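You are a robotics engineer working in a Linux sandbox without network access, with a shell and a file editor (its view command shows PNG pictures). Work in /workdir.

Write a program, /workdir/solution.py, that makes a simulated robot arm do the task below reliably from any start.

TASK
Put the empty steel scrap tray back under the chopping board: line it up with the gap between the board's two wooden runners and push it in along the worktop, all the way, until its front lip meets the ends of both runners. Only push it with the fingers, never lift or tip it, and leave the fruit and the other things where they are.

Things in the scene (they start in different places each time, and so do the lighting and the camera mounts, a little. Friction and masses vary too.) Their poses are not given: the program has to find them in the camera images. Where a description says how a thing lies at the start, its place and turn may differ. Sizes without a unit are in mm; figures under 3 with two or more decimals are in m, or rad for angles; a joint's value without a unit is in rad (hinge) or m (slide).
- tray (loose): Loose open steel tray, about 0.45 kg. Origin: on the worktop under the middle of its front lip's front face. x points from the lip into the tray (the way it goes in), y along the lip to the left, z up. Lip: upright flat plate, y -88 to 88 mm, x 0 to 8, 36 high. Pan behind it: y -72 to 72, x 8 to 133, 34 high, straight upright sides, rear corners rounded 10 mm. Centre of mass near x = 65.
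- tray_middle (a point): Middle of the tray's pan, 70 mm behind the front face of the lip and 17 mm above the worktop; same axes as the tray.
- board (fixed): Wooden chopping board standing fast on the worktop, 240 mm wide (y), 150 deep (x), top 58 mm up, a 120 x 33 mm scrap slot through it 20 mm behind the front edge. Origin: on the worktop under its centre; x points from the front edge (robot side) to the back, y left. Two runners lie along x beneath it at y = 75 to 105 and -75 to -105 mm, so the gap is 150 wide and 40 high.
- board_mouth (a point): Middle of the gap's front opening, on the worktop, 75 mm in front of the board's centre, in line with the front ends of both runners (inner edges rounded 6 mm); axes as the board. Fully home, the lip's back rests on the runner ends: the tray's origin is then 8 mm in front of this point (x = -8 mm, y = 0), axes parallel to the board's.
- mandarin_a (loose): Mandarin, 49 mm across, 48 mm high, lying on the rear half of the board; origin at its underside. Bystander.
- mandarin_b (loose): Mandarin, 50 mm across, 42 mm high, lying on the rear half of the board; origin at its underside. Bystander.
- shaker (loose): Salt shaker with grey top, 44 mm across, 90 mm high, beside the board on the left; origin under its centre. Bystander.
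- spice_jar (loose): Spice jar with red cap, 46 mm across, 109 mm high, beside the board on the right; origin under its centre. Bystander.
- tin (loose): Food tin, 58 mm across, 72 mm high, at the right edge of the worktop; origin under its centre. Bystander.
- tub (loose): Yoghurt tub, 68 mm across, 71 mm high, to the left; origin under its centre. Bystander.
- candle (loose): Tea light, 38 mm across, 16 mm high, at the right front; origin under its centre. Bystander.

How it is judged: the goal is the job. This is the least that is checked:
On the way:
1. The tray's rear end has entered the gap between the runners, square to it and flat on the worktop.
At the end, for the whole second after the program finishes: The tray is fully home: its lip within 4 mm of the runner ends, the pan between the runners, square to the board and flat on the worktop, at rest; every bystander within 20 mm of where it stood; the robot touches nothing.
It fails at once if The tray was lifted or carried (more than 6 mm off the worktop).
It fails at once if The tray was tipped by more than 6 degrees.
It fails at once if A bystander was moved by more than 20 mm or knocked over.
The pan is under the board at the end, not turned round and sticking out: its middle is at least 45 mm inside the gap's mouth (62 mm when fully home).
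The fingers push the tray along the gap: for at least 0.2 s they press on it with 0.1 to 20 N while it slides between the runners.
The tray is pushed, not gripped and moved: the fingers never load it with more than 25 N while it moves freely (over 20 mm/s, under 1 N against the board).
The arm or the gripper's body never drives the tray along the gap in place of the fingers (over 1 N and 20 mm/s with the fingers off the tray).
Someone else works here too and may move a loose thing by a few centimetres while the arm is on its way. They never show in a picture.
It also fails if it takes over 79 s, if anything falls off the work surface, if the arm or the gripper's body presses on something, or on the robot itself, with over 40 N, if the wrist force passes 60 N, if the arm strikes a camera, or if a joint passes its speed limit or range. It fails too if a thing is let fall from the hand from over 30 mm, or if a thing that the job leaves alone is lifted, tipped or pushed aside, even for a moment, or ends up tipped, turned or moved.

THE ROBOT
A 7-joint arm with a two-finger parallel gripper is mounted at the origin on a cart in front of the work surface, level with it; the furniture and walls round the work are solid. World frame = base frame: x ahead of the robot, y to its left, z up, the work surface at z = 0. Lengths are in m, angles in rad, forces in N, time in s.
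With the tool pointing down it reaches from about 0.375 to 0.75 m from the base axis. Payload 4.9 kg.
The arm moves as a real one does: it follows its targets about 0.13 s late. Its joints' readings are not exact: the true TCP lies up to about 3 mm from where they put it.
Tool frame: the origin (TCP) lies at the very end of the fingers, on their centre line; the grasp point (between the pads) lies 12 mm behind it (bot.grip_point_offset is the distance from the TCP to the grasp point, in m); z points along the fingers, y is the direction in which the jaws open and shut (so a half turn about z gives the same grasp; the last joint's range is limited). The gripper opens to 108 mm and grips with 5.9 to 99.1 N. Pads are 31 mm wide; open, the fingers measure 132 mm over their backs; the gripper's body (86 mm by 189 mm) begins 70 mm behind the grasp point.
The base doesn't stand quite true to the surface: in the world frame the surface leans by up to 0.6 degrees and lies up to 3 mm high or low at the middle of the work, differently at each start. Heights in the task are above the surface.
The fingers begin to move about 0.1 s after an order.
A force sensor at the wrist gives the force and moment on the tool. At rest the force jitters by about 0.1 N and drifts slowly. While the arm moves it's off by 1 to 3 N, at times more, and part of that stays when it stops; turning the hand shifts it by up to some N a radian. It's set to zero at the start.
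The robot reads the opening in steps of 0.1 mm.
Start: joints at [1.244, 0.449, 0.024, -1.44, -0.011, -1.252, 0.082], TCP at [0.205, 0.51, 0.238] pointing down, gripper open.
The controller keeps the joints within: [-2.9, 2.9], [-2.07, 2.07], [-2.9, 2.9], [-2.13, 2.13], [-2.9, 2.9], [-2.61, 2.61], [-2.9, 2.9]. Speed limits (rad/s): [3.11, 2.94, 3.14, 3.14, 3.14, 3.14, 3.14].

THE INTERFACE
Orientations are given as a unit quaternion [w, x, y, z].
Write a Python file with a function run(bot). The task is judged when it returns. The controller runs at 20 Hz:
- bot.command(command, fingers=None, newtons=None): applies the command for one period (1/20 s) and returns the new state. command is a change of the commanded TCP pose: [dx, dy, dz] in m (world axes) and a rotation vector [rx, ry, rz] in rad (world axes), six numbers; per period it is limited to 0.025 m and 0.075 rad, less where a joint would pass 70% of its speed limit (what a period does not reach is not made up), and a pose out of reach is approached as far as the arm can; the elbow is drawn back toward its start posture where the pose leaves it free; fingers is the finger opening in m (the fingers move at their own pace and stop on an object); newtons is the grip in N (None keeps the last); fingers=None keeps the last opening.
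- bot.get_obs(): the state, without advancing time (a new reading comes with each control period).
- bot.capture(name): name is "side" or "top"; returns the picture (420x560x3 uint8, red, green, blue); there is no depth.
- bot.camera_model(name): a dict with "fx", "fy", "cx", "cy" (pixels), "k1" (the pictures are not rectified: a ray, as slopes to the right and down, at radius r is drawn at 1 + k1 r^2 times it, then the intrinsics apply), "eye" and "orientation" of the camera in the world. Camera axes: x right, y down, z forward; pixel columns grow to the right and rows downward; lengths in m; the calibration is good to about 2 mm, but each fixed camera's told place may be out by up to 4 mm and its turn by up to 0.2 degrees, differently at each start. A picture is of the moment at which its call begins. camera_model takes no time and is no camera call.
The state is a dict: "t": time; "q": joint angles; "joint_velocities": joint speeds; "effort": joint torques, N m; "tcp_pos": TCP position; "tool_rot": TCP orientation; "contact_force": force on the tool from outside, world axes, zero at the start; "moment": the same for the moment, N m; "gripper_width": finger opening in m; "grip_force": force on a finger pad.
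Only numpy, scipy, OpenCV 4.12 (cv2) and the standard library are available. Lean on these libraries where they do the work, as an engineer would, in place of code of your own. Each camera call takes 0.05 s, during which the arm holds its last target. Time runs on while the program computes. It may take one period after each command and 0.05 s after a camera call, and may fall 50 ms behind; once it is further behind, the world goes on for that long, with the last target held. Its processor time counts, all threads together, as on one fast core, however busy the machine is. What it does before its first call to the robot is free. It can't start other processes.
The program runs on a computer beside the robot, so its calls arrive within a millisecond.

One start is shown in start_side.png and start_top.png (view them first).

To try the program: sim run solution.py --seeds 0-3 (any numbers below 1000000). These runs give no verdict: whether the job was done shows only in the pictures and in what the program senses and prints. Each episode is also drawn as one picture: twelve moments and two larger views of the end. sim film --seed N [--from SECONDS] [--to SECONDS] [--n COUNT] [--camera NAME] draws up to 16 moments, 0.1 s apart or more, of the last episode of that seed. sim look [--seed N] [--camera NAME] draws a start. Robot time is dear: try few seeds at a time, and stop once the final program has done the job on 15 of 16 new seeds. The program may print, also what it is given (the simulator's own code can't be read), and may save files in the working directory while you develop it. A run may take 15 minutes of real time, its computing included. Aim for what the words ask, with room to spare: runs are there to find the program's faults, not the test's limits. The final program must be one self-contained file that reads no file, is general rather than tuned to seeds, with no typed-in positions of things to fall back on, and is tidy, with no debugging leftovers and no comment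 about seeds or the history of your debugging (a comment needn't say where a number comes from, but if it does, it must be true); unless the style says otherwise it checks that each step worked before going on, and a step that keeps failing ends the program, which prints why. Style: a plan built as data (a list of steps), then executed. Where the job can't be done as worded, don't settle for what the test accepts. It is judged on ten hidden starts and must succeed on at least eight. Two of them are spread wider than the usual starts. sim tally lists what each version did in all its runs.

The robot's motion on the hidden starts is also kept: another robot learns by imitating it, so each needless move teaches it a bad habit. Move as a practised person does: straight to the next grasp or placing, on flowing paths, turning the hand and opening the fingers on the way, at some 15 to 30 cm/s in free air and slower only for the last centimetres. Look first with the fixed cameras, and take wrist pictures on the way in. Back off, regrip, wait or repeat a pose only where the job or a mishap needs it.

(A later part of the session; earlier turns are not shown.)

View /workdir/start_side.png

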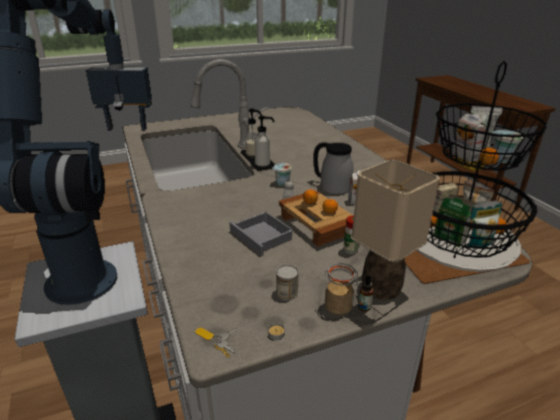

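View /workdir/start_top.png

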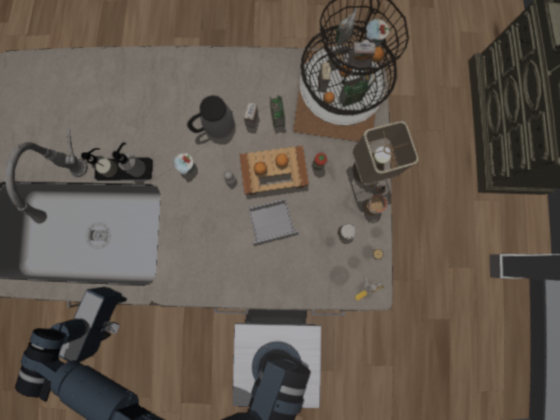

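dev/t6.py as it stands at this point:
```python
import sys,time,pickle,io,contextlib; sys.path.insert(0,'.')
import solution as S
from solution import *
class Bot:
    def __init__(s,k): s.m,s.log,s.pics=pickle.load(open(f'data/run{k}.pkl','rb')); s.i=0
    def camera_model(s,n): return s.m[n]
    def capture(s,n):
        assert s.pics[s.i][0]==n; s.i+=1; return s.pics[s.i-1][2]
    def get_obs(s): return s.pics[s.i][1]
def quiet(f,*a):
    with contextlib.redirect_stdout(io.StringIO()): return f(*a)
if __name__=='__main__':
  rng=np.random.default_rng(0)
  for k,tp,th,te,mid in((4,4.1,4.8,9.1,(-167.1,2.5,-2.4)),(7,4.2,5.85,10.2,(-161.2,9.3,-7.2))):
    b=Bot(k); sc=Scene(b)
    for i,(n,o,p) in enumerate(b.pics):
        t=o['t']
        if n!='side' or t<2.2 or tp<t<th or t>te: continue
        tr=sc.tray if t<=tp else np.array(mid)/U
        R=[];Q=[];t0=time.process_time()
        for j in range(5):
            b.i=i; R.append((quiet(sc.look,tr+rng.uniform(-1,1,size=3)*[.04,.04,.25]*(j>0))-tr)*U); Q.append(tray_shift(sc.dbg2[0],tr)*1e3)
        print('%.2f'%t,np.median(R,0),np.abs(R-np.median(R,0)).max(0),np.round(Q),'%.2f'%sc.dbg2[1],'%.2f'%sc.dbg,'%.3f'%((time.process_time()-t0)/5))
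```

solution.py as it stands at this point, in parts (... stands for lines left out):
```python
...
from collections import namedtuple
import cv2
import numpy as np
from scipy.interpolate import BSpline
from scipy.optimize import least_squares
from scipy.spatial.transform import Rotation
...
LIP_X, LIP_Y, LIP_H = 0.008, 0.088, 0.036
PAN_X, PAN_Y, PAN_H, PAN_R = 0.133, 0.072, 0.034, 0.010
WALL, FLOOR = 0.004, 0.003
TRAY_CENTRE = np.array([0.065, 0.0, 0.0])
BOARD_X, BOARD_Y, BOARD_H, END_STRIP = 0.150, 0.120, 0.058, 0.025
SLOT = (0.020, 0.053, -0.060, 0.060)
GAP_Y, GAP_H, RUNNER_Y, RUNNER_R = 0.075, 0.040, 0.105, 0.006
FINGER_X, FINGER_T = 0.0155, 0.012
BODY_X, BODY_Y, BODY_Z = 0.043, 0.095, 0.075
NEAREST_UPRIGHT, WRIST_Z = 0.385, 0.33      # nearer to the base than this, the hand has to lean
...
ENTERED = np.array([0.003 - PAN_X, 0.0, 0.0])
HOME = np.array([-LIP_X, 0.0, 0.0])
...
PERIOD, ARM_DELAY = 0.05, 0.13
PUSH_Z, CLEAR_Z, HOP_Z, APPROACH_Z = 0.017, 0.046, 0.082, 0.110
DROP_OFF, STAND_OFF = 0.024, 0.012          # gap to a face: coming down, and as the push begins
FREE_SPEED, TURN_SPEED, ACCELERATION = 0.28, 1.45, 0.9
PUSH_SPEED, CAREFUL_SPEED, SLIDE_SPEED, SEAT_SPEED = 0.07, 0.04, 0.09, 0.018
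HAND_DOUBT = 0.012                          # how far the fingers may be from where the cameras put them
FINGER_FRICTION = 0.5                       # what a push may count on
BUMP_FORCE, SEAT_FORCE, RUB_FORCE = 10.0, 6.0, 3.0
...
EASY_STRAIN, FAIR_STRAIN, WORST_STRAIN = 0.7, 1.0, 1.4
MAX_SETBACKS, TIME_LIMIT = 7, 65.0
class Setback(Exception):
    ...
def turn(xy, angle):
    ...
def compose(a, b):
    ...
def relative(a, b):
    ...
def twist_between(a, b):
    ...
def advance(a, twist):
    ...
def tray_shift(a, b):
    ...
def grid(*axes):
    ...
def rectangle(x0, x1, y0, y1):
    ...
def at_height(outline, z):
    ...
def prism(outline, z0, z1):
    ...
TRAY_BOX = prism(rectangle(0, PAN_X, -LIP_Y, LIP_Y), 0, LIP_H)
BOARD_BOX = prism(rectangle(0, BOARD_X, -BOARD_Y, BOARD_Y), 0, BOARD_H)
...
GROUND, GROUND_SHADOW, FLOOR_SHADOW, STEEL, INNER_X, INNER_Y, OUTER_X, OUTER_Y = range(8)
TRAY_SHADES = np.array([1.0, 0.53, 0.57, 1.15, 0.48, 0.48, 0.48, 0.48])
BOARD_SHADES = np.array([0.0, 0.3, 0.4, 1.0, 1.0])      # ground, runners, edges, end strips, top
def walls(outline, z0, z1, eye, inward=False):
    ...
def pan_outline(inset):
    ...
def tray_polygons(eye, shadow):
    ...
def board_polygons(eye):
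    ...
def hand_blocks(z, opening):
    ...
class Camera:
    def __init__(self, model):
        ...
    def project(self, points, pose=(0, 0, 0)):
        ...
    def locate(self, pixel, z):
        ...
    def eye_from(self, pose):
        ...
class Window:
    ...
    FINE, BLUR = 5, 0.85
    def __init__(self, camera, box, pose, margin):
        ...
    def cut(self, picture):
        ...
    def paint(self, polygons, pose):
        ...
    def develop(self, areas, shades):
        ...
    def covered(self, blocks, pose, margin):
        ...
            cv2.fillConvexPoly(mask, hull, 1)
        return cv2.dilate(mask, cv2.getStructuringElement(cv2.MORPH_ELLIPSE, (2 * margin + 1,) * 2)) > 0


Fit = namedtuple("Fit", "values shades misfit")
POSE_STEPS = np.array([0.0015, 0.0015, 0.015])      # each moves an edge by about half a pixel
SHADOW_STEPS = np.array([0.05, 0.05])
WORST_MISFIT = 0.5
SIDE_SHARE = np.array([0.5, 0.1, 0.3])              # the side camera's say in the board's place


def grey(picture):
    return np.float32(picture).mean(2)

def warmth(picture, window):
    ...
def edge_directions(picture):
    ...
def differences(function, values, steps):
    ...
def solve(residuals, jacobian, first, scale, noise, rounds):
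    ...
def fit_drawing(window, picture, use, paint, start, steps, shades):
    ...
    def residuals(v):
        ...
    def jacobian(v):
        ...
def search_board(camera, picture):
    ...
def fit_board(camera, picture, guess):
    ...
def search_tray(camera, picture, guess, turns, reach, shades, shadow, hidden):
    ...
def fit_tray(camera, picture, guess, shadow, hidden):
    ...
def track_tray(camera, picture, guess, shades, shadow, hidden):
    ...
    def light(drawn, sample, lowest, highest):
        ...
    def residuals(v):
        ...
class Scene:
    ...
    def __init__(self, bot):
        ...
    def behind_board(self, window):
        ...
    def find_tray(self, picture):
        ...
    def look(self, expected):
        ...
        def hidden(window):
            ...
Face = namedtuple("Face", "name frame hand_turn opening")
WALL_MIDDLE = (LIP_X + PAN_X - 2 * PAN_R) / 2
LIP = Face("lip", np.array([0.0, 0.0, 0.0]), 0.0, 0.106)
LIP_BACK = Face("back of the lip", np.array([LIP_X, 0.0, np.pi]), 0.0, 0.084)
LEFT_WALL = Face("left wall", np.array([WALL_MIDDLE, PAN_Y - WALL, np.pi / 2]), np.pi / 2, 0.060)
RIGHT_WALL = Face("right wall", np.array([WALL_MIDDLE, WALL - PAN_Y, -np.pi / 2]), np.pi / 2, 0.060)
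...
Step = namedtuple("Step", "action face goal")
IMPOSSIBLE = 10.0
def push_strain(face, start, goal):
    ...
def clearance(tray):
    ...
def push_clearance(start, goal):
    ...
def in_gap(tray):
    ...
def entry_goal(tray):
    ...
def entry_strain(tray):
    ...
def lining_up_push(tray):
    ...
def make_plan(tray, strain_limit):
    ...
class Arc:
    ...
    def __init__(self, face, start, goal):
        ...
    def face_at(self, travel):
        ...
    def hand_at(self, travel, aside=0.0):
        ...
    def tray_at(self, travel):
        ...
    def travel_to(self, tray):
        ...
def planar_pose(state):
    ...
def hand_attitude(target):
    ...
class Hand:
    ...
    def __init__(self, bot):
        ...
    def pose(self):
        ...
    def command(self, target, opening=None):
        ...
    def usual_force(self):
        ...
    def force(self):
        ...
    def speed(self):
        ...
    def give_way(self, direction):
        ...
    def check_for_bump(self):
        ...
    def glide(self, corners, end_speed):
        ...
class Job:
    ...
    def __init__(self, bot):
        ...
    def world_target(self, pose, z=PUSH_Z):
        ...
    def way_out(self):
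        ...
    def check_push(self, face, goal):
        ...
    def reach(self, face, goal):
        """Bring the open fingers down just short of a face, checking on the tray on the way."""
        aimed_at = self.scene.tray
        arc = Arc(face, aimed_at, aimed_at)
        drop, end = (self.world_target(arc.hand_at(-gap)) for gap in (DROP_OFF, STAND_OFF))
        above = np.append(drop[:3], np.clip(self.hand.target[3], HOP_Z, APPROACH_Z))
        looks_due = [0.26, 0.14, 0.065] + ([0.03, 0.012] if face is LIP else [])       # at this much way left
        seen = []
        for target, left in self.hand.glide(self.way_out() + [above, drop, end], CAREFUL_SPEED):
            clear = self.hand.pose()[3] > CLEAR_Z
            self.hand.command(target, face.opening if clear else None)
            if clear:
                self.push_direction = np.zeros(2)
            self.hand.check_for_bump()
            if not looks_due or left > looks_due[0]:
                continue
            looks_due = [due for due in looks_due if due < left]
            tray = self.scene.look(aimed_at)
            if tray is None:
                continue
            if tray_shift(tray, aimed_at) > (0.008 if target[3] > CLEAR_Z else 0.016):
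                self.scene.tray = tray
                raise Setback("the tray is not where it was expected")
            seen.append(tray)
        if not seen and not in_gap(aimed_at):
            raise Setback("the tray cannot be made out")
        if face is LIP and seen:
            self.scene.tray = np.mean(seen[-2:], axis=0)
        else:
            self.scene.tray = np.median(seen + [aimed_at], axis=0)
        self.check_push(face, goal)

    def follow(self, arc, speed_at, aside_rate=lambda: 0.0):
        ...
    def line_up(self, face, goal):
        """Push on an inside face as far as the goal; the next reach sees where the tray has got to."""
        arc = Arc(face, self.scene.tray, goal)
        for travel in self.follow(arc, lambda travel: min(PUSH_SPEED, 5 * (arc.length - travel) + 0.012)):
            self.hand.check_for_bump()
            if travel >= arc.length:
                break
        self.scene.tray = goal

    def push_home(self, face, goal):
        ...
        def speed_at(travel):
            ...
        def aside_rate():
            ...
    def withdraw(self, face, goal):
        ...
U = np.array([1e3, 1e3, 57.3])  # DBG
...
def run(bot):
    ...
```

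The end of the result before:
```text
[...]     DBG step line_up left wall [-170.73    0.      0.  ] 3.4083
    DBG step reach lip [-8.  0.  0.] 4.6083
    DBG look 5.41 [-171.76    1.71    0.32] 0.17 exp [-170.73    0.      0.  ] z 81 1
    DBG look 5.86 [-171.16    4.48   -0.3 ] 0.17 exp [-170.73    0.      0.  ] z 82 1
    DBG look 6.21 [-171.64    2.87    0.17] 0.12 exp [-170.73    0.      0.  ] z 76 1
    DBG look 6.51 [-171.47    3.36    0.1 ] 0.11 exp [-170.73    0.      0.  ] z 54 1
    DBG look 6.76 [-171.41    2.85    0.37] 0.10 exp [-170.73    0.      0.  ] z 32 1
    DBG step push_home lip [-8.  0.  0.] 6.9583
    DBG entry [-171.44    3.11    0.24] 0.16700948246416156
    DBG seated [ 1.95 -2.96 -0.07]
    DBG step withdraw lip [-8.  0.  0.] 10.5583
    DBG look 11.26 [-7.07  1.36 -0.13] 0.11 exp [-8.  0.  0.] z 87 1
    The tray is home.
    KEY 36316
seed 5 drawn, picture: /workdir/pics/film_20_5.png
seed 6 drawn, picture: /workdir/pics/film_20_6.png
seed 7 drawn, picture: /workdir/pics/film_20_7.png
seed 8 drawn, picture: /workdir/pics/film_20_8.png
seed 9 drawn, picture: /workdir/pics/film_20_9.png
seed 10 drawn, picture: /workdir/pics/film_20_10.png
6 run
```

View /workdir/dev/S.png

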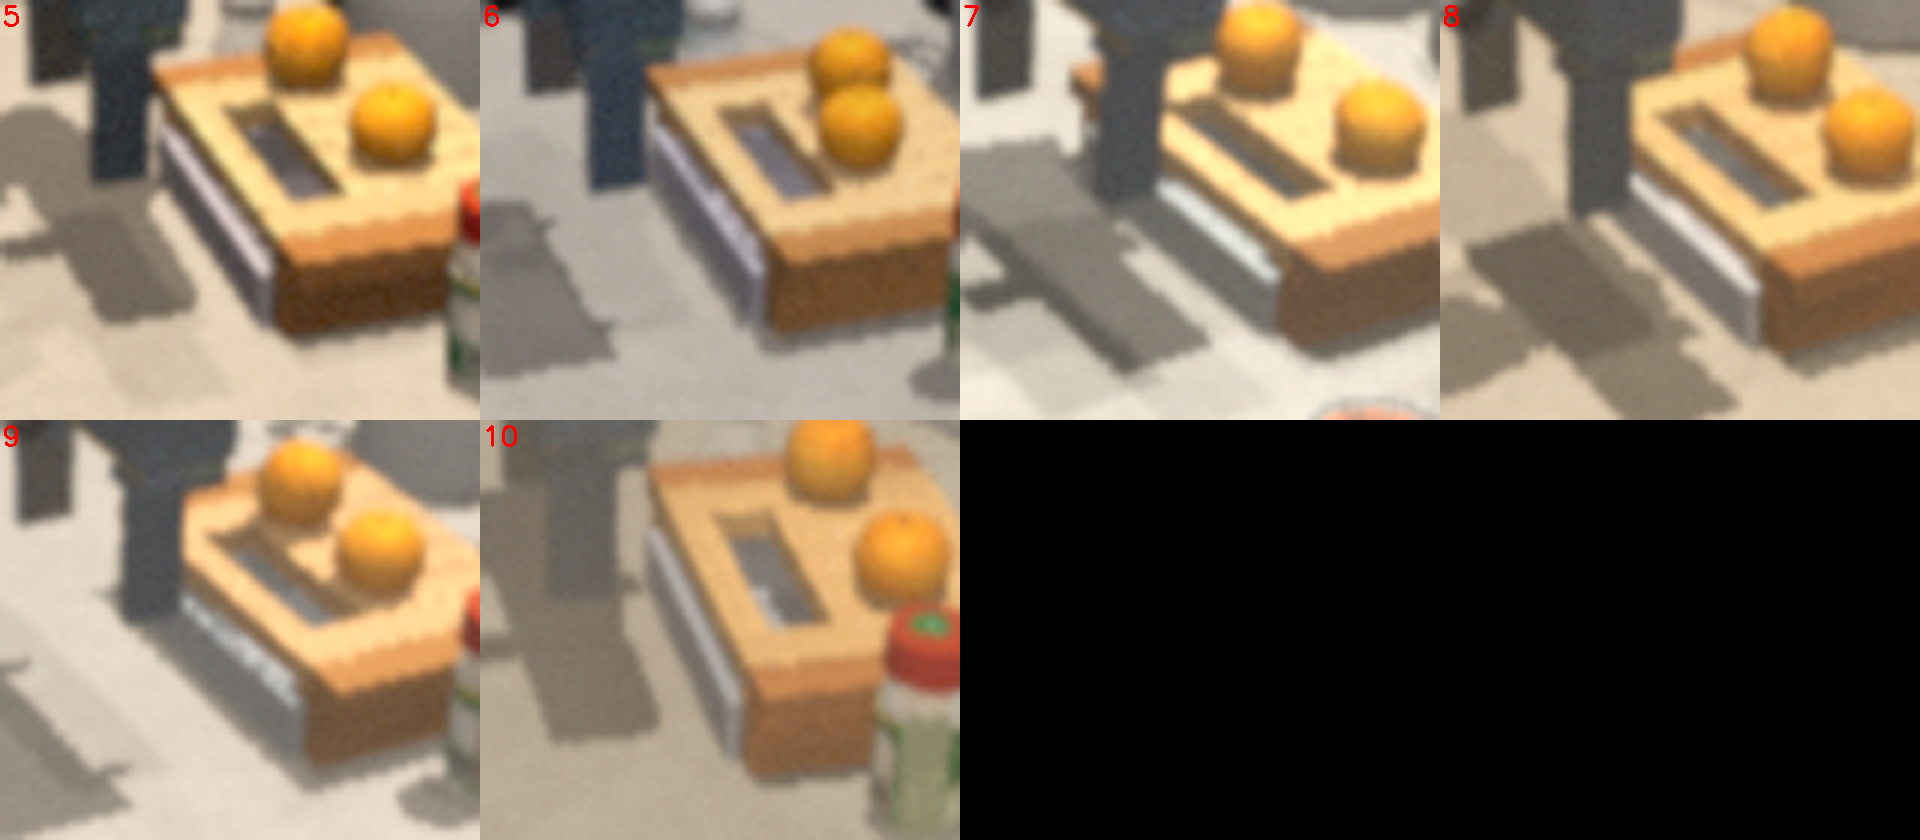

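```bash
cd /workdir; cat > dev/t8.py <<'E'
import sys,re; sys.path.insert(0,'dev')
from t6 import *
rng=np.random.default_rng(1)
def lk(sc,e):
    f=io.StringIO()
    with contextlib.redirect_stdout(f): r=sc.look(e)
    return r,float(re.search(r'\] (\S+) exp',f.getvalue()).group(1))
truth={}
for fn in('0-3','5-10'):
    for l in open(f'dev/out_{fn}.txt'):
        if m:=re.match(r'seed (\d+): ran',l): k=int(m[1]); truth[k]={}
        if 'DBG entry' in l: truth[k]['e']=np.array(re.search(r'\[(.*)\]',l)[1].split(),float)/U
        if 'step line_up' in l: truth[k]['t']=float(l.split()[-1])
for k in map(int,sys.argv[1:]):
    b=Bot(k); sc=quiet(Scene,b); out=[]
    for i,(n,o,p) in enumerate(b.pics[:-3]):
        if i<2: continue
        tr=sc.tray if o['t']<truth[k].get('t',99) else truth[k]['e']
        b.i=i; _,m0=lk(sc,tr); E=[]
        for j in range(8):
            a=rng.uniform(0,6.28); d=rng.uniform(.008,.05)
            e=compose(compose(tr,TRAY_CENTRE)+(d*np.cos(a),d*np.sin(a),rng.uniform(-.3,.3)),-TRAY_CENTRE)
            if in_gap(e): continue
            b.i=i; r,m=lk(sc,e); E.append('N%.2f'%m if r is None else '%.0f'%(tray_shift(r,tr)*1e3)+('(%.2f)'%m if tray_shift(r,tr)>.007 else ''))
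        print(k,'z%3.0f'%(o['tcp_pos'][2]*1e3),m0,' '.join(E))
E
export OPENBLAS_NUM_THREADS=1; (python3 dev/t8.py 0 1 2 >dev/a & python3 dev/t8.py 3 5 >dev/b & python3 dev/t8.py 6 7 >dev/c & python3 dev/t8.py 8 9 10 > dev/d; wait); cat dev/a dev/b dev/c dev/d
```

```text
0 z151 0.07 0 0 0 0 1 1 1 1
0 z116 0.07 0 0 1 0 0 0 0 0
0 z 86 0.12 1 1 1 1 0 1 1 1
0 z 59 0.1 2 1 0 1 1 0 0 1
0 z 31 0.11 1 1 1 1 0 1 2 1
1 z162 0.13 1 1 0 0 1 0 1 0
1 z125 0.13 0 0 0 0 1 0 1 0
1 z 91 0.14 1 1 1 1 1 1 1 1
1 z 61 0.11 2 1 2 1 2 1 1 2
1 z 32 0.13 2 1 2 2 2 2 2 1
2 z147 0.17 1 1 1 1 1 1 1 1
2 z116 0.22 2 2 3 2 2 2 1 2
2 z 87 0.23 0 1 2 1 2 1 1 1
2 z 80 0.28 1 3 1 1 3 4 1 3
2 z 82 0.21 3 3 5 2 1 3 3 2
2 z 76 0.18 0 1 2 1 3 1 0 2
2 z 59 0.19 2 2 0 1 3 1 0 1
2 z 31 0.17 2 2 2 0 1 2 4 4
3 z151 0.19 0 0 3 0 0 1 1 1
3 z116 0.2 2 2 1 2 2 1 2 2
3 z 85 0.42 1 1 1 3 2 2 2 1
3 z 80 0.44 1 2 1 2 2 1 2 2
3 z 82 0.3 1 1 2 1 2 2 1 3
3 z 76 0.22 2 1 2 2 2 2 2 1
3 z 54 0.17 0 1 1 0 0 1 1 0
3 z 31 0.16 0 2 0 1 0 1 1 0
5 z154 0.12 1 0 0 0 0 0 0 1
5 z117 0.2 1 1 1 0 1 1 1 1
5 z 91 0.25 3 3 2 1 2 3 1 2
5 z 81 0.27 1 1 1 1 1 3 1 1
5 z 83 0.24 2 1 1 1 1 2 1 2
5 z 76 0.17 1 0 2 1 1 2 1 2
5 z 54 0.15 1 1 0 0 0 0 1 1
5 z 32 0.14 1 2 1 1 0 1 1 1
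6 z159 0.11 0 0 0 0 0 0 0 0
6 z120 0.21 0 1 1 1 0 1 0 1
6 z 92 0.25 1 1 1 1 1 1 1 1
6 z 81 0.24 2 2 2 2 2 2 2 2
6 z 82 0.21 1 1 2 2 1 2 1 1
6 z 76 0.13 1 0 0 1 0 0 0 0
6 z 54 0.12 1 0 0 0 0 0 0 0
6 z 31 0.12 0 0 0 1 2 0 0 1
7 z145 0.14 2 0 0 0 0 0 0 1
7 z115 0.25 1 0 1 1 1 1 1 1
7 z 87 0.37 2 2 1 1 2 2 2 1
7 z 82 0.26 4 2 2 4 3 3 3 5
7 z 83 0.25 2 3 2 2 2 2 2 4
7 z 76 0.2 1 2 2 1 2 1 1 1
7 z 55 0.09 0 0 1 0 0 0 0 1
7 z 32 0.09 1 1 1 1 0 1 1 1
8 z147 0.09 0 1 0 0 1 1 0 0
8 z113 0.14 1 1 1 1 1 1 1 1
8 z 90 0.22 0 1 0 0 0 0 0 1
8 z 81 0.24 1 1 1 1 1 2 2 1
8 z 82 0.22 3 1 1 3 1 2 1 1
8 z 76 0.12 1 1 1 1 1 1 1 1
8 z 54 0.11 0 1 0 2 1 0 0 1
8 z 32 0.11 1 0 1 1 1 1 0 1
9 z152 0.09 1 1 2 1 1 1 1 0
9 z120 0.13 1 0 1 1 1 1 1 0
9 z 89 0.22 1 1 0 1 1 1 1 1
9 z 80 0.22 1 1 1 1 1 1 2 1
9 z 82 0.21 1 3 0 1 1 1 1 1
9 z 83 0.17 2 1 1 1 0 1 0 1
9 z 79 0.14 0 1 1 1 0 1 1 1
9 z 59 0.13 0 1 3 1 0 0 1 0
9 z 31 0.13 1 1 1 1 0 1 0 1
10 z151 0.06 0 1 0 0 0 0 0 0
10 z119 0.12 1 1 1 1 1 0 1 1
10 z 89 0.19 11(0.30) 2 2 1 1 1 1 2
10 z 81 0.17 1 1 1 1 1 1 1 1
10 z 82 0.17 1 1 1 1 1 1 1 1
10 z 76 0.12 1 1 2 1 1 1 1 0
10 z 54 0.11 1 1 0 0 0 1 1 1
10 z 32 0.1 0 1 0 0 0 1 1 1
```

```bash
cd /workdir; python3 - <<'E'
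s=open('solution.py').read()
s=s.replace("WORST_MISFIT = 0.5","WORST_MISFIT = 0.6")
s=s.replace("looks_due = [0.26, 0.14, 0.065] + ([0.03, 0.012] if face is LIP else [])       # at this much way left","looks_due = [0.2, 0.1, 0.045] + ([0.016] if face is LIP else [])      # at this much way left")
s=s.replace('''        arc = Arc(face, self.scene.tray, goal)
        for travel in self.follow(arc, lambda travel: min(PUSH_SPEED, 5 * (arc.length - travel) + 0.012)):
            self.hand.check_for_bump()
            if travel >= arc.length:''','''        arc = Arc(face, self.scene.tray, goal)
        end = arc.length + 0.0015       # the arm is still that far behind as it turns back
        for travel in self.follow(arc, lambda travel: min(PUSH_SPEED, 5 * (end - travel) + 0.012)):
            self.hand.check_for_bump()
            if travel >= end:''')
open('solution.py','w').write(s)
E
cat > dev/t9.py <<'E'
import sys; sys.path.insert(0,'dev')
from t6 import *
for k in range(11):
    b=Bot(k); cam=Camera(b.m['top']); pic=b.pics[0][2]; B=quiet(Scene,b).board
    spots = grid(np.arange(0.30, 1.00, .004), np.arange(-0.45, 0.45, .004))
    px = cam.project(at_height(spots.reshape(-1, 2), BOARD_H)).reshape(spots.shape)
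    pv = cv2.remap(np.float32(pic), np.float32(px), None, cv2.INTER_LINEAR); r=pv[...,0]/(pv[...,2]+5); r/=np.median(r)
    l=turn(spots-B[:2],-B[2]); ins=(l[...,0]>.06)&(l[...,0]<.14)&(abs(l[...,1])<.09); fr=(l[...,0]>-.2)&(l[...,0]<-.02)&(abs(l[...,1])<.2)
    print(k,np.percentile(r[ins],[5,30]),np.percentile(r[fr],[50,99]))
E
python3 dev/t9.py
cat > dev/inject.py <<'E'

MODE = "@MODE@"
if MODE == "moved":
    _init, _look = Scene.__init__, Scene.look
    def init(s, bot):
        _init(s, bot); s.tray = s.tray + (-0.018, 0.028, 0.08); s.fake = True
    def look(s, e):
        if s.fake and s.bot.get_obs()["tcp_pos"][2] > 0.085: s.bot.capture("side"); return e
        s.fake = False
        return _look(s, e)
    Scene.__init__, Scene.look = init, look
if MODE == "jam":
    _ph = Job.push_home
    def ph(s, f, g):
        if not hasattr(s, "done"):
            s.done = 1; s.scene.tray = s.scene.tray + (0, 0.016, 0)
        return _ph(s, f, g)
    Job.push_home = ph
if MODE == "rub":
    _ph = Job.push_home
    def ph(s, f, g):
        if not hasattr(s, "done"):
            s.done = 1; s.scene.tray = s.scene.tray + (0, 0.007, 0)
        return _ph(s, f, g)
    Job.push_home = ph
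if MODE == "short":
    NEAREST_UPRIGHT = 0.47
    _ph = Job.push_home
    def ph(s, f, g):
        if hasattr(s, "done"): return _ph(s, f, g)
        s.done = 1; arc = Arc(f, s.scene.tray, entry_goal(s.scene.tray))
        for t in s.follow(arc, lambda t: min(0.06, 0.01 + 4 * (arc.travel_to(g) - 0.009 - t))):
            if t > arc.travel_to(g) - 0.009: break
        s.scene.tray = g
    Job.push_home = ph
E
cat > dev/inj.sh <<'E'
cd /workdir; (cat solution.py; sed "s/@MODE@/$1/" dev/inject.py; cat dev/tail.py) > dev/inj_$1.py; sim run dev/inj_$1.py --seeds $2 > dev/out_$1.txt 2>&1
awk -v m=$1 '/^seed/{s=$2; sub(":","",s)} /KEY/{system("mv data/r"$2".pkl data/run"m s".pkl")}' dev/out_$1.txt; cat dev/out_$1.txt
E
bash dev/inj.sh moved 11; bash dev/inj.sh jam 1; bash dev/inj.sh rub 1;  bash dev/inj.sh short 1
```

```text
0 [1.51 1.52] [1.   1.01]
1 [1.52 1.55] [1.   1.01]
2 [1.51 1.55] [1.   1.01]
3 [1.48 1.51] [1.   1.01]
4 [1.26 1.3 ] [1.   1.01]
5 [1.24 1.3 ] [1.   1.01]
6 [1.24 1.26] [1.   1.01]
7 [1.43 1.48] [1.   1.01]
8 [1.19 1.23] [1.   1.01]
9 [1.41 1.46] [1.   1.01]
10 [1.5  1.54] [1.   1.01]
seed 11: stopped at 8.64 s: the force at the wrist passed 60 N (8.64 s, 0.48 s of it while the program computed)
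  peaks (forces smoothed over 0.04 s; joint_speed as a share of its limit): {'wrist_N': 61.3, 'joint_speed': 0.39}
  printed:
    DBG board [610.34   5.54 -10.64] [8.5  3.3  0.06] side [-198.19   41.02   -9.78] top [-202.74   39.94  -10.68] [0.59 0.67]
    DBG step reach right wall [-218.78    0.      0.  ] 0.525
    DBG look 2.77 [-200.95   38.3    -8.58] 0.32 exp [-218.46   68.48   -5.65] z 78 2
    Planning afresh at reach (right wall): the tray is not where it was expected.
    DBG step reach lip [-8.  0.  0.] 2.825
    DBG look 3.48 [-200.15   40.23   -9.7 ] 0.31 exp [-200.95   38.3    -8.58] z 68 1
    DBG look 3.88 [-200.86   40.03   -9.51] 0.29 exp [-200.95   38.3    -8.58] z 74 1
    DBG look 4.22 [-200.18   40.24   -9.69] 0.30 exp [-200.95   38.3    -8.58] z 65 1
    DBG look 4.53 [-200.02   40.37   -9.79] 0.31 exp [-200.95   38.3    -8.58] z 37 1
    DBG step push_home lip [-8.  0.  0.] 4.825
    DBG entry [-200.1    40.31   -9.74] 0.6366863721535976
    Planning afresh at push_home (lip): the hand met 14 N of resistance.
    DBG step reach lip [-8.  0.  0.] 6.575
    DBG look 6.62 [-126.13   -0.06   -0.52] 0.41 exp [-129.38    0.      0.  ] z 17 2
    DBG look 6.92 [-139.79   15.86  -12.6 ] 0.38 exp [-129.38    0.      0.  ] z 34 2
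    Planning afresh at reach (lip): the tray is not where it was expected.
    DBG step reach back of the lip [-171.25    5.26   -3.15] 7.0333
    DBG look 7.08 [-139.79   15.86  -12.6 ] 0.40 exp [-139.79   15.86  -12.6 ] z 60 1
    DBG look 7.33 [-139.79   15.86  -12.6 ] 0.40 exp [-139.79   15.86  -12.6 ] z 78 1
    DBG look 7.63 [-135.69   26.39   -9.23] 0.38 exp [-139.79   15.86  -12.6 ] z 71 2
    Planning afresh at reach (back of the lip): the tray is not where it was expected.
    DBG step reach back of the lip [-186.2    16.5    -5.77] 7.6833
    DBG look 7.73 [-135.31   24.04   -6.07] 0.31 exp [-135.69   26.39   -9.23] z 55 2
    DBG look 7.83 [-136.17   24.92   -6.18] 0.31 exp [-135.69   26.39   -9.23] z 54 2
    DBG look 8.23 [-137.81   22.36   -5.86] 0.36 exp [-135.69   26.39   -9.23] z 74 2
seed 11 drawn, picture: /workdir/pics/film_21_11.png
1 run
seed 1: ran (18.25 s, 0.4 s of it while the program computed)
  peaks (forces smoothed over 0.04 s; joint_speed as a share of its limit): {'wrist_N': 25.67, 'joint_speed': 0.36}
  printed:
    DBG board [618.6  174.95  10.35] [  5.64 -15.17   0.18] side [-173.05   -5.19   -3.08] top [-171.85   -8.76   -2.53] [-0.15  0.17]
    DBG step reach lip [-8.  0.  0.] 0.45
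    DBG look 1.90 [-172.45   -6.97   -2.8 ] 0.13 exp [-172.45   -6.97   -2.8 ] z 144 1
    DBG look 2.30 [-172.44   -6.89   -2.79] 0.14 exp [-172.45   -6.97   -2.8 ] z 109 1
    DBG look 2.60 [-173.05   -6.87   -2.37] 0.13 exp [-172.45   -6.97   -2.8 ] z 77 1
    DBG look 2.95 [-173.31   -6.45   -2.56] 0.13 exp [-172.45   -6.97   -2.8 ] z 36 1
    DBG step push_home lip [-8.  0.  0.] 3.2
    DBG entry [-173.18    9.34   -2.46] 0.2602479342151885
    Planning afresh at push_home (lip): the hand met 22 N of resistance.
    DBG step reach lip [-8.  0.  0.] 4.5
    Planning afresh at reach (lip): the hand met 13 N of resistance.
    DBG step reach lip [-8.  0.  0.] 4.6
    DBG look 4.65 [-132.93  -16.85    0.49] 0.08 exp [-128.28    0.      0.  ] z 18 2
    Planning afresh at reach (lip): the tray is not where it was expected.
    DBG step reach left wall [-132.93    0.      0.  ] 4.75
    DBG look 5.70 [-132.93  -16.85    0.49] 0.31 exp [-132.93  -16.85    0.49] z 84 1
    DBG look 6.15 [-132.28  -15.77    0.22] 0.28 exp [-132.93  -16.85    0.49] z 80 1
    DBG look 6.45 [-132.92  -16.83    0.51] 0.27 exp [-132.93  -16.85    0.49] z 67 1
    DBG step line_up left wall [-132.93    0.      0.  ] 6.95
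    DBG step reach lip [-8.  0.  0.] 7.75
    DBG look 8.75 [-131.43   10.21   -0.25] 0.33 exp [-132.93    0.      0.  ] z 83 1
    Planning afresh at reach (lip): the tray is not where it was expected.
    DBG step reach back of the lip [-171.43    1.21   -0.25] 8.8
    DBG look 8.85 [-131.17   10.     -0.16] 0.29 exp [-131.43   10.21   -0.25] z 83 1
    DBG look 9.25 [-129.32   11.2    -1.37] 0.24 exp [-131.43   10.21   -0.25] z 84 2
    DBG look 9.50 [-131.04   10.97   -0.4 ] 0.28 exp [-131.43   10.21   -0.25] z 76 2
    DBG step line_up back of the lip [-171.43    1.21   -0.25] 10.05
    DBG step reach lip [-8.  0.  0.] 11.15
    DBG look 11.20 [-174.04    0.96    0.42] 0.11 exp [-171.43    1.21   -0.25] z 18 2
    DBG look 11.70 [-173.89    1.34   -0.04] 0.22 exp [-171.43    1.21   -0.25] z 74 1
    DBG look 11.95 [-173.1     0.87   -0.4 ] 0.16 exp [-171.43    1.21   -0.25] z 76 1
    DBG look 12.30 [-173.73    0.84    0.1 ] 0.11 exp [-171.43    1.21   -0.25] z 36 1
    DBG step push_home lip [-8.  0.  0.] 12.55
    DBG entry [-173.41    0.85   -0.15] 0.028892838504568037
    DBG seated [ 1.67  0.44 -0.09]
    DBG step withdraw lip [-8.  0.  0.] 16.1
    DBG look 16.80 [-8.63  2.38  0.41] 0.13 exp [-8.  0.  0.] z 87 1
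    The tray is home.
    KEY 74173
seed 1 drawn, picture: /workdir/pics/film_22_1.png
1 run
seed 1: ran (18.79 s, 0.54 s of it while the program computed)
  peaks (forces smoothed over 0.04 s; joint_speed as a share of its limit): {'wrist_N': 17.58, 'joint_speed': 0.36}
  printed:
    DBG board [618.6  174.95  10.35] [  5.64 -15.17   0.18] side [-173.05   -5.19   -3.08] top [-171.85   -8.76   -2.53] [-0.15  0.17]
    DBG step reach lip [-8.  0.  0.] 0.45
    DBG look 1.90 [-172.45   -6.97   -2.8 ] 0.13 exp [-172.45   -6.97   -2.8 ] z 144 1
    DBG look 2.30 [-172.44   -6.89   -2.79] 0.14 exp [-172.45   -6.97   -2.8 ] z 109 1
    DBG look 2.60 [-173.05   -6.87   -2.37] 0.13 exp [-172.45   -6.97   -2.8 ] z 77 1
    DBG look 2.95 [-173.31   -6.45   -2.56] 0.13 exp [-172.45   -6.97   -2.8 ] z 36 1
    DBG step push_home lip [-8.  0.  0.] 3.2
    DBG entry [-173.18    0.34   -2.46] 0.1557573928634706
    Planning afresh at push_home (lip): the hand met 12 N of resistance.
    DBG step reach lip [-8.  0.  0.] 4.5
    DBG look 4.55 [-130.5    -6.56   -0.47] 0.10 exp [-128.58    0.      0.  ] z 17 2
    DBG look 4.92 [-129.95   -6.85   -0.27] 0.14 exp [-128.58    0.      0.  ] z 34 1
    DBG look 5.37 [-130.59   -8.08    0.34] 0.10 exp [-128.58    0.      0.  ] z 75 1
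    Planning afresh at reach (lip): the tray is not where it was expected.
    DBG step reach left wall [-130.59    0.      0.  ] 5.4167
    DBG look 6.27 [-130.43   -7.21   -0.5 ] 0.29 exp [-130.59   -8.08    0.34] z 84 1
    DBG look 6.72 [-130.56   -6.54    0.19] 0.28 exp [-130.59   -8.08    0.34] z 81 1
    DBG look 7.02 [-131.17   -7.15    0.59] 0.27 exp [-130.59   -8.08    0.34] z 69 1
    DBG step line_up left wall [-130.59    0.      0.  ] 7.5667
    DBG step reach lip [-8.  0.  0.] 8.1667
    DBG look 9.17 [-130.6     8.6     0.43] 0.34 exp [-130.59    0.      0.  ] z 83 1
    Planning afresh at reach (lip): the tray is not where it was expected.
    DBG step reach back of the lip [-170.6     0.08    0.  ] 9.2667
    DBG look 9.32 [-130.03    9.08   -0.49] 0.29 exp [-130.6     8.6     0.43] z 84 1
    DBG look 9.72 [-129.87    8.71   -0.13] 0.26 exp [-130.6     8.6     0.43] z 84 2
    DBG look 9.97 [-129.75    9.55   -0.34] 0.29 exp [-130.6     8.6     0.43] z 74 2
    DBG step line_up back of the lip [-170.6     0.08    0.  ] 10.5167
    DBG step reach lip [-8.  0.  0.] 11.6167
    DBG look 11.67 [-172.4     3.14   -0.32] 0.10 exp [-170.6     0.08    0.  ] z 18 2
    DBG look 12.24 [-173.4     0.88    1.03] 0.22 exp [-170.6     0.08    0.  ] z 74 1
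    DBG look 12.49 [-172.09    1.57   -0.3 ] 0.17 exp [-170.6     0.08    0.  ] z 76 1
    DBG look 12.84 [-173.12    1.44    0.27] 0.11 exp [-170.6     0.08    0.  ] z 36 1
    DBG step push_home lip [-8.  0.  0.] 13.0917
    DBG entry [-172.6     1.5    -0.02] 0.06936228145851414
    DBG seated [ 1.63 -1.25 -0.11]
    DBG step withdraw lip [-8.  0.  0.] 16.6417
    DBG look 17.34 [-9.01  2.84  0.67] 0.14 exp [-8.  0.  0.] z 87 1
    The tray is home.
    KEY 74173
seed 1 drawn, picture: /workdir/pics/film_23_1.png
1 run
seed 1: ran (8.45 s, 0.35 s of it while the program computed)
  peaks (forces smoothed over 0.04 s; joint_speed as a share of its limit): {'wrist_N': 4.62, 'joint_speed': 0.18}
  printed:
    DBG board [618.6  174.95  10.35] [  5.64 -15.17   0.18] side [-173.05   -5.19   -3.08] top [-171.85   -8.76   -2.53] [-0.15  0.17]
    DBG step reach lip [-8.  0.  0.] 0.45
    DBG look 1.90 [-172.45   -6.97   -2.8 ] 0.13 exp [-172.45   -6.97   -2.8 ] z 144 1
    DBG look 2.30 [-172.44   -6.89   -2.79] 0.14 exp [-172.45   -6.97   -2.8 ] z 109 1
    DBG look 2.60 [-173.03   -6.86   -2.38] 0.13 exp [-172.45   -6.97   -2.8 ] z 76 1
    DBG look 2.95 [-173.26   -6.68   -2.48] 0.13 exp [-172.45   -6.97   -2.8 ] z 36 1
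    DBG step push_home lip [-8.  0.  0.] 3.2
    DBG step withdraw lip [-8.  0.  0.] 6.35
    DBG look 7.00 [ 2.9  -1.62 -3.84] 0.80 exp [-8.  0.  0.] z 85 1
    The tray is home.
    KEY 74173
seed 1 drawn, picture: /workdir/pics/film_24_1.png
1 run
```

View /workdir/pics/film_21_11.png

```bash
cd /workdir; ls data; sim look --seed 11 --camera side; sim film --seed 11 --from 4.4 --to 8.6 --n 12 --camera side; ls pics
```

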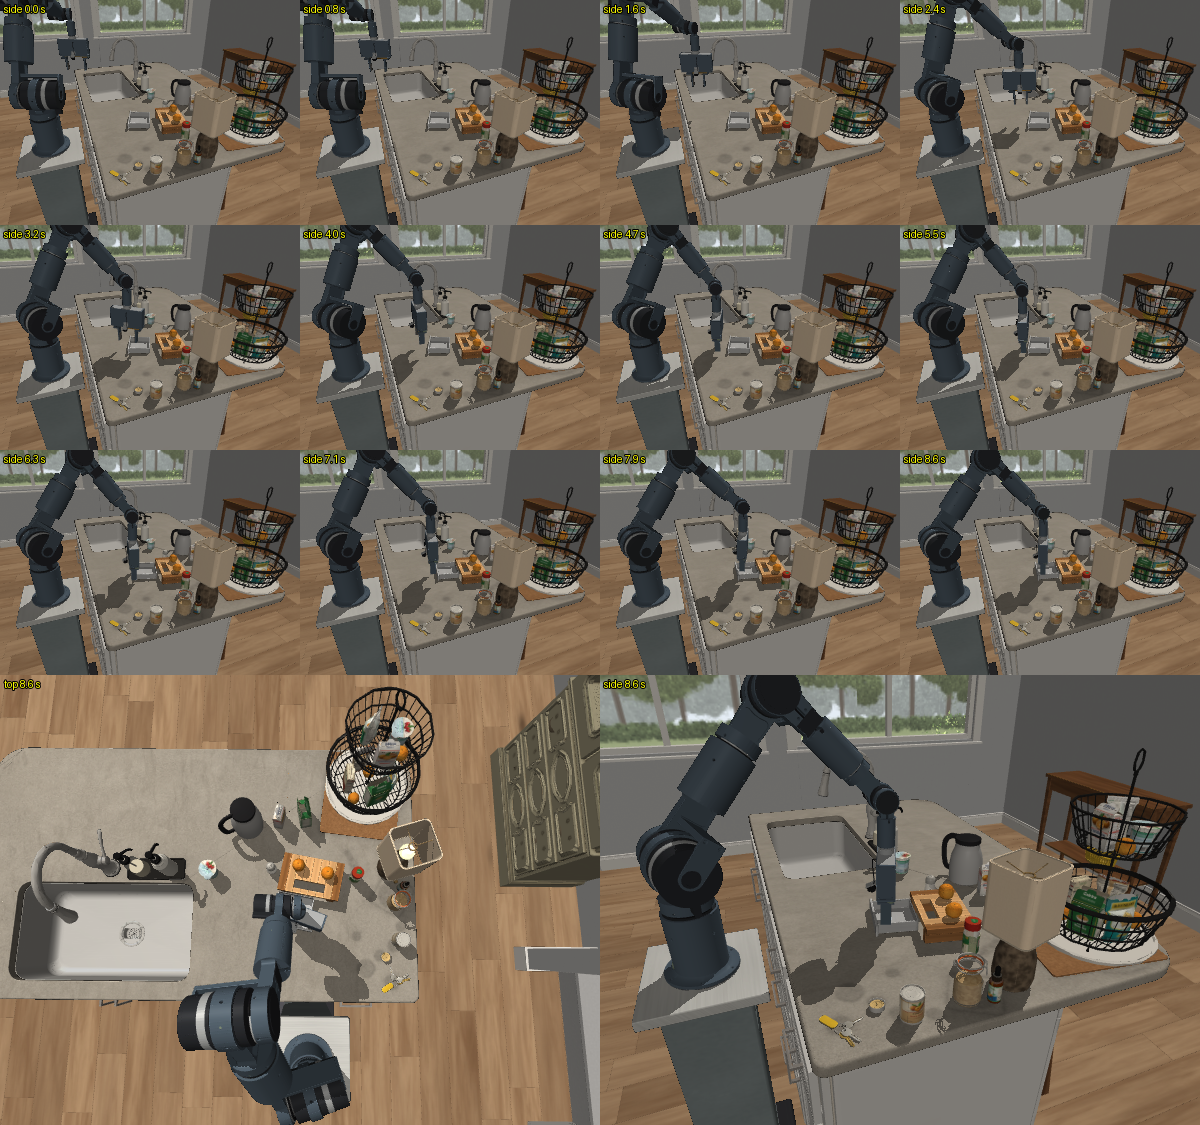

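```text
run0.pkl
run1.pkl
run10.pkl
run2.pkl
run3.pkl
run4.pkl
run5.pkl
run6.pkl
run7.pkl
run8.pkl
run9.pkl
runjam1.pkl
runrub1.pkl
runshort1.pkl
s0.pkl
s1.pkl
s2.pkl
s3.pkl
s4.pkl
s5.pkl
s6.pkl
s7.pkl
picture: /workdir/pics/look_1.png
picture: /workdir/pics/part_1_11.png
film_10_7.png
film_14_0.png
film_14_1.png
film_14_2.png
film_14_3.png
film_20_10.png
film_20_5.png
film_20_6.png
film_20_7.png
film_20_8.png
film_20_9.png
film_21_11.png
film_22_1.png
film_23_1.png
film_24_1.png
film_9_4.png
look_1.png
part_0_7.png
part_1_11.png
```

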